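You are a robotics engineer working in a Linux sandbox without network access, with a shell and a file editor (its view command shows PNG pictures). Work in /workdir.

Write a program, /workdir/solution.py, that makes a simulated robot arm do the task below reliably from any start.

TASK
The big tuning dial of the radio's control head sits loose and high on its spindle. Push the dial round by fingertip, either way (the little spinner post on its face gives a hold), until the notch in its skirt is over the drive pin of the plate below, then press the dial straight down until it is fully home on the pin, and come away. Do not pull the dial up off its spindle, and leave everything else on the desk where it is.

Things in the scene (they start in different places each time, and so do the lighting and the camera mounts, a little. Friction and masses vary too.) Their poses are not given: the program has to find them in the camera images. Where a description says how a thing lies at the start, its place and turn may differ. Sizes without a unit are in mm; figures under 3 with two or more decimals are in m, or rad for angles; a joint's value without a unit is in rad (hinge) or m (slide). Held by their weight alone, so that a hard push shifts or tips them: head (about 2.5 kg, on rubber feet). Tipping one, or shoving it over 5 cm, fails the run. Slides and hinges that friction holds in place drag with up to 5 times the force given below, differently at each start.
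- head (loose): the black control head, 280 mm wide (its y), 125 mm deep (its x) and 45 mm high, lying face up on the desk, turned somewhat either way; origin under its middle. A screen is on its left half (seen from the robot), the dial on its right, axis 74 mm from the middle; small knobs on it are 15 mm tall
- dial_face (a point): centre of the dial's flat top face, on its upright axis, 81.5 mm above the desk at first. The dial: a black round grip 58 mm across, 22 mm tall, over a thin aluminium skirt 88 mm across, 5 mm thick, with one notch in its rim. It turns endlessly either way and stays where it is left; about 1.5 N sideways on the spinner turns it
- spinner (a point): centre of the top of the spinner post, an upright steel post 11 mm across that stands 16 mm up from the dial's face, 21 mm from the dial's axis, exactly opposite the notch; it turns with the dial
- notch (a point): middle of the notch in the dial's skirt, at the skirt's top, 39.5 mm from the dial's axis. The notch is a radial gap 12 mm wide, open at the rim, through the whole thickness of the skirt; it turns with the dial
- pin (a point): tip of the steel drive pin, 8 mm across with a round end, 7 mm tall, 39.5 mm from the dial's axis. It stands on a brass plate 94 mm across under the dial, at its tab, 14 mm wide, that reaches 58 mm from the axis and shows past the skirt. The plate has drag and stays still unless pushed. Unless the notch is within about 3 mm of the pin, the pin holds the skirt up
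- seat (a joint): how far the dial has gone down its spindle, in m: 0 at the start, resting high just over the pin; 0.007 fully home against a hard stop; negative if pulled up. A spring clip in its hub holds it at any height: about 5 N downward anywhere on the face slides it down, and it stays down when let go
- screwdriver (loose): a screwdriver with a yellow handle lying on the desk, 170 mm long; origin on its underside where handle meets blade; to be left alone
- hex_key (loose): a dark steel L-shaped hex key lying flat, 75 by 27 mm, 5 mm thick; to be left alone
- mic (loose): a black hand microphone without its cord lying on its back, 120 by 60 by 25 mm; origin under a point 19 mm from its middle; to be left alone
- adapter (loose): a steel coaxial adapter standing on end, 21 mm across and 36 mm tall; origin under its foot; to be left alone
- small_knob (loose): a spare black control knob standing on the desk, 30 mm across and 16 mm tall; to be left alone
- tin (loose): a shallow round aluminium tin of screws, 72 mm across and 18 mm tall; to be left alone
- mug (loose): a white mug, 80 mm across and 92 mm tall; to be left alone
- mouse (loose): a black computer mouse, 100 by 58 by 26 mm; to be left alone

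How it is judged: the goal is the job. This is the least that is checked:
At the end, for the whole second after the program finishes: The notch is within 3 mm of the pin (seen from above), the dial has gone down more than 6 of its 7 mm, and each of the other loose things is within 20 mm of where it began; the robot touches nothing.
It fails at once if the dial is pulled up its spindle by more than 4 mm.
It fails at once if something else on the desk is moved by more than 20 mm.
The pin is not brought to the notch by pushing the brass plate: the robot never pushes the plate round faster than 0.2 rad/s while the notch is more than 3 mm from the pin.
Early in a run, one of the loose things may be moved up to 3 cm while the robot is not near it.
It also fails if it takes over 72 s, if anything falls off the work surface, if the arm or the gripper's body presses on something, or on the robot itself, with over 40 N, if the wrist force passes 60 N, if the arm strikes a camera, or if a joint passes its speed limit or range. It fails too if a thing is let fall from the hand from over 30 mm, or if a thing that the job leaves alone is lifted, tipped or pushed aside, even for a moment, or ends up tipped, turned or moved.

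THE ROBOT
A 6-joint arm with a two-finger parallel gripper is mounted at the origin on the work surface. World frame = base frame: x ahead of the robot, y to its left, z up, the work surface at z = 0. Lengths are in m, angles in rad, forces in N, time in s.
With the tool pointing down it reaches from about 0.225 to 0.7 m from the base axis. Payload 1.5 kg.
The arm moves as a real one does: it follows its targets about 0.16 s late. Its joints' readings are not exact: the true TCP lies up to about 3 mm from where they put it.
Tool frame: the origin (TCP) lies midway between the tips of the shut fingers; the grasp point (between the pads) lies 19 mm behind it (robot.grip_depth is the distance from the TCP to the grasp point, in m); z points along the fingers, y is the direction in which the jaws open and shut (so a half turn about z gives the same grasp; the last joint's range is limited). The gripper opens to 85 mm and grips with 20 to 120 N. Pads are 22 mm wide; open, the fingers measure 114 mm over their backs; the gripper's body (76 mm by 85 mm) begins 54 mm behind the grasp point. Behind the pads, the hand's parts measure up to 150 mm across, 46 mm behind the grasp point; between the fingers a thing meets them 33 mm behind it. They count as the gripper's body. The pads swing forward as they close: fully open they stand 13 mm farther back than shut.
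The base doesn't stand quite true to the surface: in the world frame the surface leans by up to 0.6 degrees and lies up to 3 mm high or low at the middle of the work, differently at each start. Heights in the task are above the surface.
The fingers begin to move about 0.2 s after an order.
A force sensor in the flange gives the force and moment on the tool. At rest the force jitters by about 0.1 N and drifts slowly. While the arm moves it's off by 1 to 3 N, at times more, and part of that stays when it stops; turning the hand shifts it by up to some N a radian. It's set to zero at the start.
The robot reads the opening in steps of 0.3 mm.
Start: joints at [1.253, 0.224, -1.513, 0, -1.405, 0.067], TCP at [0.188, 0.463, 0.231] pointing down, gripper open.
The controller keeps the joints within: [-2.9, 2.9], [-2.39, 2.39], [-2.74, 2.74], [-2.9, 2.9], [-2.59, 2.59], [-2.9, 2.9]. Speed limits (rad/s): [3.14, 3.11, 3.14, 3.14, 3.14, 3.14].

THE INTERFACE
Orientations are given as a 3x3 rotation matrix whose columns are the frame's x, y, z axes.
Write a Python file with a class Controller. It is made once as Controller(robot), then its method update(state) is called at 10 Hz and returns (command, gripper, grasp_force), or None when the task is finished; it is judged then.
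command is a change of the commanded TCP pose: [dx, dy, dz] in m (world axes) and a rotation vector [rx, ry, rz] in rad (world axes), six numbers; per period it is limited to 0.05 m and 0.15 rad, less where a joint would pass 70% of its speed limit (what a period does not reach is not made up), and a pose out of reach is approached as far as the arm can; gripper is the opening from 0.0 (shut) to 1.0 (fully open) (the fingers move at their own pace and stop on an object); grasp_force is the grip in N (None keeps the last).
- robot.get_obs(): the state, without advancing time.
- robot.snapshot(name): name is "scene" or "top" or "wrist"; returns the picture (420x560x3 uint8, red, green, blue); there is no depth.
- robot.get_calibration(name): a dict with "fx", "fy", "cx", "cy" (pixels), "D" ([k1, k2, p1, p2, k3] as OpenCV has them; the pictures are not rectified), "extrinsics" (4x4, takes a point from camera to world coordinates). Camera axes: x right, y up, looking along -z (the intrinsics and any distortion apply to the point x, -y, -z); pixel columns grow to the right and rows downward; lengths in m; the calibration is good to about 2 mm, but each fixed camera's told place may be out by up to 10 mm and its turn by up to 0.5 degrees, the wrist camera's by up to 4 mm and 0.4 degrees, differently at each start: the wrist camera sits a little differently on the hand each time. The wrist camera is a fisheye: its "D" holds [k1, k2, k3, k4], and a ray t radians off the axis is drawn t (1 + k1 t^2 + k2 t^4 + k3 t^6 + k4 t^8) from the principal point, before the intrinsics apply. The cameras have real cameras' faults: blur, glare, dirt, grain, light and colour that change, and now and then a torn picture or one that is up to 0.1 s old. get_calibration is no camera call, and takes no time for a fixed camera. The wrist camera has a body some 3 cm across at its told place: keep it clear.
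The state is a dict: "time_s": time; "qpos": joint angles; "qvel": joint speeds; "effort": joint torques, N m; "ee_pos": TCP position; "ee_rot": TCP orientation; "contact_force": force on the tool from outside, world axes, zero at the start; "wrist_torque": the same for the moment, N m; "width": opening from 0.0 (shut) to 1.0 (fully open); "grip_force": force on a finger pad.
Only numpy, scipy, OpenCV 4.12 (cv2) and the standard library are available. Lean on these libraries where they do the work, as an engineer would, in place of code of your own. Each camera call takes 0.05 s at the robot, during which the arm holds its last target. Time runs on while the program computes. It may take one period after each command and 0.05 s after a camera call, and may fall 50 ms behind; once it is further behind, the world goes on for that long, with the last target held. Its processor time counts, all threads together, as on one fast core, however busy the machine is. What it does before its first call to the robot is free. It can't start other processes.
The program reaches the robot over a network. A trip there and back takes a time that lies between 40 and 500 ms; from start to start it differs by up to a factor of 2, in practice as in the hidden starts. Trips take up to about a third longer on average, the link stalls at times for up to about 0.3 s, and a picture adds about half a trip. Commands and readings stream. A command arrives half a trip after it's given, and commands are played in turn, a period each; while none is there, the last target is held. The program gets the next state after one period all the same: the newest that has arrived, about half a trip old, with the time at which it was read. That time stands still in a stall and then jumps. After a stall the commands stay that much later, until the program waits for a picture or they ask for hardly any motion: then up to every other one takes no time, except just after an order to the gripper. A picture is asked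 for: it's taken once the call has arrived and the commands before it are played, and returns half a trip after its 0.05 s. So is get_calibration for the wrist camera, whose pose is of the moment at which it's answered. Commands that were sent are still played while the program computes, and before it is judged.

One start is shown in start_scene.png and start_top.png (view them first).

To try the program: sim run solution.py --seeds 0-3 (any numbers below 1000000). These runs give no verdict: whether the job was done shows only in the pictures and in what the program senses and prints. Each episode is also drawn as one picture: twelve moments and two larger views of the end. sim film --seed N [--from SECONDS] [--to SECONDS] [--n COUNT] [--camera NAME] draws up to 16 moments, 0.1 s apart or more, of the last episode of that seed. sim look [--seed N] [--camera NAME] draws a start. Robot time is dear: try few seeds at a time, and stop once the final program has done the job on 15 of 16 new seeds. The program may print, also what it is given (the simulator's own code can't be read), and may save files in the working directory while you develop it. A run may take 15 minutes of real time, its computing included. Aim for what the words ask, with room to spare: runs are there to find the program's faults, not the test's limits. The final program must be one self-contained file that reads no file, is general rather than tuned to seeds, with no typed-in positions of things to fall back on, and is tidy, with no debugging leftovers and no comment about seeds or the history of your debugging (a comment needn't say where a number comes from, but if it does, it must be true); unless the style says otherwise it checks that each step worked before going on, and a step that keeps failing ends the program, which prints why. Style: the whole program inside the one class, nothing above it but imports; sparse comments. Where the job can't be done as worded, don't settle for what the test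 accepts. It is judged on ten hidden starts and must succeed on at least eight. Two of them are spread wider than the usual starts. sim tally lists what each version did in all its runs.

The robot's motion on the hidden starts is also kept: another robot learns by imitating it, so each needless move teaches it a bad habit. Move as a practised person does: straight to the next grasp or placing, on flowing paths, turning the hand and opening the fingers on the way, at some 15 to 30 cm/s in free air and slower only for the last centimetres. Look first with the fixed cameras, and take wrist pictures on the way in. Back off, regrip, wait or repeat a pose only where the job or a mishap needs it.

View /workdir/start_scene.png

View /workdir/start_top.png

```bash
cd /workdir; ls -la; sim --help; sim run --help; sim look --help; sim film --help; nproc; python3 -V
```

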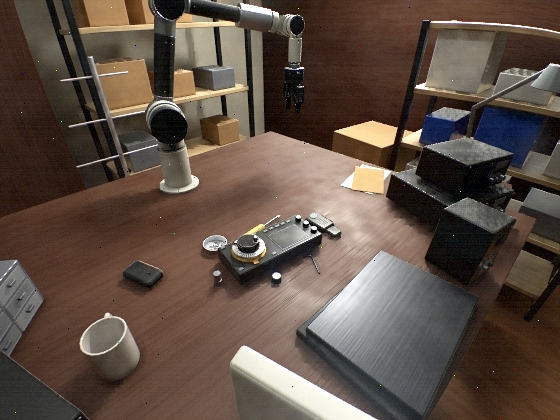

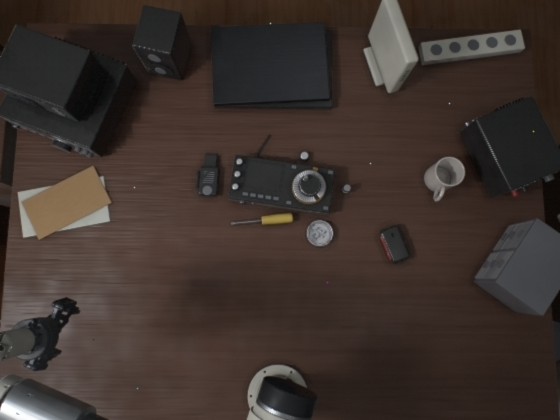

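```text
total 644
drwxr-xr-x  3 agent agent   4096 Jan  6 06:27 .
drwxr-xr-x 23 root  root    4096 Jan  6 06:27 ..
drwxr-xr-x  2 agent agent   4096 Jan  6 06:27 pics
-rw-r--r--  1 agent agent 413131 Jan  1  1970 start_scene.png
-rw-r--r--  1 agent agent 230647 Jan  1  1970 start_top.png
usage: sim [-h] {run,look,film,tally} ...

positional arguments:
  {run,look,film,tally}

options:
  -h, --help            show this help message and exit
usage: sim run [-h] [--seeds SEEDS] [--film] program

positional arguments:
  program

options:
  -h, --help     show this help message and exit
  --seeds SEEDS
  --film
usage: sim look [-h] [--seed SEED] [--camera CAMERA]

options:
  -h, --help       show this help message and exit
  --seed SEED
  --camera CAMERA
usage: sim film [-h] [--seed SEED] [--from START] [--to STOP] [--n N]
                [--camera CAMERA]

options:
  -h, --help       show this help message and exit
  --seed SEED
  --from START
  --to STOP
  --n N
  --camera CAMERA
4
Python 3.13.15
```

```bash
cd /workdir; ls pics; sim look --seed 1 --camera wrist; sim look --seed 1 --camera top;  sim look --seed 2; ls -la pics; sim tally; python3 -c "import cv2,scipy,numpy;print(cv2.__version__,scipy.__version__,numpy.__version__)"; python3 -c "import matplotlib"; python3 -c "import PIL"
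```

```text
picture: /workdir/pics/look_1.png
picture: /workdir/pics/look_2.png
picture: /workdir/pics/look_3.png
total 916
drwxr-xr-x 2 agent agent   4096 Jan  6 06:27 .
drwxr-xr-x 3 agent agent   4096 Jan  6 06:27 ..
-rw-r--r-- 1 agent agent 377986 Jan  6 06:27 look_1.png
-rw-r--r-- 1 agent agent 231193 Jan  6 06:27 look_2.png
-rw-r--r-- 1 agent agent 312957 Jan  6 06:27 look_3.png
no runs yet
4.12.0 1.16.1 2.3.5
Traceback (most recent call last):
  File "<string>", line 1, in <module>
    import matplotlib
ModuleNotFoundError: No module named 'matplotlib'
```

View /workdir/pics/look_1.png

View /workdir/pics/look_2.png

View /workdir/pics/look_3.png

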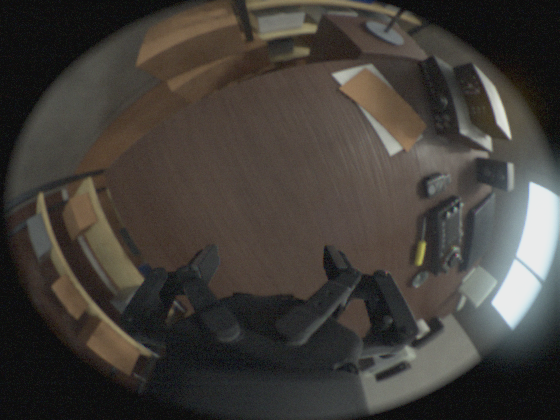

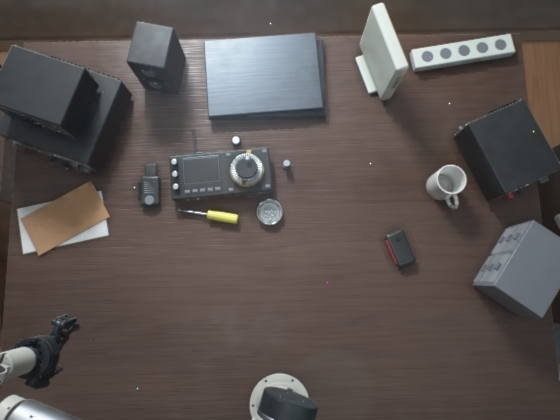

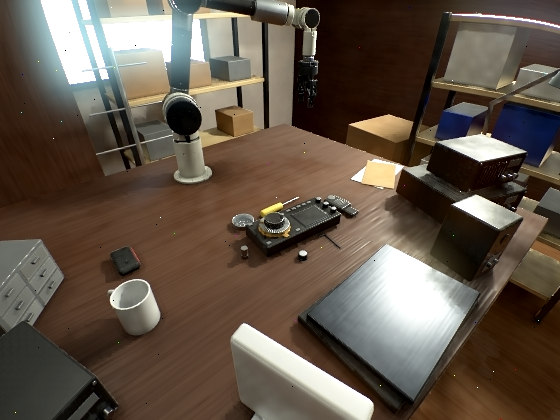

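```bash
cd /workdir; mkdir -p dev data; cat > dev/probe0.py <<'E'
import numpy as np, cv2, pickle, time
class Controller:
    def __init__(s, robot):
        s.r=robot
    def update(s, st):
        np.set_printoptions(precision=4,suppress=True)
        print(st, s.r.grip_depth, [a for a in dir(s.r) if a[0]!='_'])
        d={}
        for n in ['top','scene','wrist']:
            c=s.r.get_calibration(n); print(n,c, s.r.get_obs()['time_s'])
            d[n]=(s.r.snapshot(n),c); print(s.r.get_obs()['time_s'])
        d['st']=st
        pickle.dump(d,open('/workdir/data/p0_%d.pkl'%int(time.time()*10),'wb'))
        return None
E
sim run dev/probe0.py --seeds 0-1; ls data
for s in 3 4 5 6 7 8 9 10 11 12 13 14; do sim look --seed $s --camera top; done
```

```text
seed 0: ran (2.39 s)
  peaks (forces smoothed over 0.04 s; joint_speed as a share of its limit): {'wrist_N': 0.03, 'joint_speed': 0.0}
  printed:
    {'time_s': 0.0, 'qpos': array([ 1.2526,  0.2244, -1.5139,  0.0001, -1.4046,  0.0666]), 'qvel': array([ 0.0011, -0.0004, -0.0006, -0.0004, -0.0019,  0.0004]), 'effort': array([ -0.0204, -25.3479,  12.6612,  -0.6013,  -0.0168,   0.0017]), 'ee_pos': array([0.1876, 0.4632, 0.2307]), 'ee_rot': array([[ 0.3754,  0.9269, -0.0005],
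           [ 0.9269, -0.3754, -0.0011],
           [-0.0012, -0.    , -1.    ]]), 'contact_force': array([0., 0., 0.]), 'wrist_torque': array([-0.    , -0.0004,  0.0003]), 'grip_force': 0.0, 'width': 0.999976580796253} 0.0187 ['Unreachable', 'get_calibration', 'get_obs', 'grip_depth', 'snapshot']
    top {'fx': 468.37, 'fy': 468.37, 'cx': 279.5, 'cy': 209.5, 'D': array([0., 0., 0., 0., 0.]), 'extrinsics': array([[-0.0102,  0.9883, -0.152 ,  0.3254],
           [-0.9999, -0.0107, -0.0027, -0.0205],
           [-0.0043,  0.1519,  0.9884,  1.2882],
           [ 0.    ,  0.    ,  0.    ,  1.    ]])} 0.0
    0.2083
    scene {'fx': 283.78, 'fy': 282.61625000000004, 'cx': 263.12875, 'cy': 215.7475, 'D': array([ 0.023, -0.038,  0.   ,  0.   ,  0.   ]), 'extrinsics': array([[ 0.6354, -0.455 ,  0.6239,  1.025 ],
           [ 0.7722,  0.3663, -0.5192, -0.4441],
           [ 0.0077,  0.8116,  0.5841,  0.5813],
           [ 0.    ,  0.    ,  0.    ,  1.    ]])} 0.2083
    0.5417
    wrist {'fx': 189.95666666666668, 'fy': 169.06166666666667, 'cx': 281.53583333333336, 'cy': 212.6966666666667, 'D': array([-0.0148, -0.0311,  0.0097, -0.001 ]), 'extrinsics': array([[ 0.9269,  0.3573,  0.1149,  0.2232],
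           [-0.3753,  0.8824,  0.2838,  0.533 ],
           [ 0.    , -0.3062,  0.952 ,  0.3738],
           [ 0.    ,  0.    ,  0.    ,  1.    ]])} 0.7
    1.0167
seed 1: ran (2.51 s)
  peaks (forces smoothed over 0.04 s; joint_speed as a share of its limit): {'wrist_N': 0.01, 'joint_speed': 0.0}
  printed:
    {'time_s': 0.0, 'qpos': array([ 1.2526,  0.2244, -1.5139,  0.0001, -1.4046,  0.0666]), 'qvel': array([-0.0003,  0.0004, -0.002 ,  0.0001,  0.0033,  0.0012]), 'effort': array([ -0.15  , -25.1293,  12.6977,  -0.6128,   0.0046,   0.004 ]), 'ee_pos': array([0.1876, 0.4632, 0.2307]), 'ee_rot': array([[ 0.3754,  0.9269, -0.0005],
           [ 0.9269, -0.3754, -0.0011],
           [-0.0012, -0.    , -1.    ]]), 'contact_force': array([0., 0., 0.]), 'wrist_torque': array([0.0049, 0.0033, 0.0018]), 'grip_force': 0.0, 'width': 0.999976580796253} 0.0187 ['Unreachable', 'get_calibration', 'get_obs', 'grip_depth', 'snapshot']
    top {'fx': 468.37, 'fy': 468.37, 'cx': 279.5, 'cy': 209.5, 'D': array([0., 0., 0., 0., 0.]), 'extrinsics': array([[-0.0199,  0.9881, -0.1524,  0.3135],
           [-0.9998, -0.0206, -0.003 , -0.0006],
           [-0.0061,  0.1523,  0.9883,  1.3049],
           [ 0.    ,  0.    ,  0.    ,  1.    ]])} 0.0
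    0.2333
    scene {'fx': 283.78, 'fy': 282.61625000000004, 'cx': 263.12875, 'cy': 215.7475, 'D': array([ 0.023, -0.038,  0.   ,  0.   ,  0.   ]), 'extrinsics': array([[ 0.6544, -0.4147,  0.6323,  1.0339],
           [ 0.7561,  0.3545, -0.5501, -0.4608],
           [ 0.004 ,  0.8381,  0.5455,  0.5347],
           [ 0.    ,  0.    ,  0.    ,  1.    ]])} 0.2333
    0.5167
    wrist {'fx': 189.95666666666668, 'fy': 169.06166666666667, 'cx': 281.53583333333336, 'cy': 212.6966666666667, 'D': array([-0.0148, -0.0311,  0.0097, -0.001 ]), 'extrinsics': array([[ 0.9269,  0.3573,  0.1149,  0.2232],
           [-0.3753,  0.8824,  0.2838,  0.533 ],
           [ 0.    , -0.3062,  0.952 ,  0.3738],
           [ 0.    ,  0.    ,  0.    ,  1.    ]])} 0.7333
    1.125
2 run
p0_17992168571.pkl
p0_17992168575.pkl
picture: /workdir/pics/look_4.png
picture: /workdir/pics/look_5.png
picture: /workdir/pics/look_6.png
picture: /workdir/pics/look_7.png
picture: /workdir/pics/look_8.png
picture: /workdir/pics/look_9.png
picture: /workdir/pics/look_10.png
picture: /workdir/pics/look_11.png
picture: /workdir/pics/look_12.png
picture: /workdir/pics/look_13.png
picture: /workdir/pics/look_14.png
picture: /workdir/pics/look_15.png
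```

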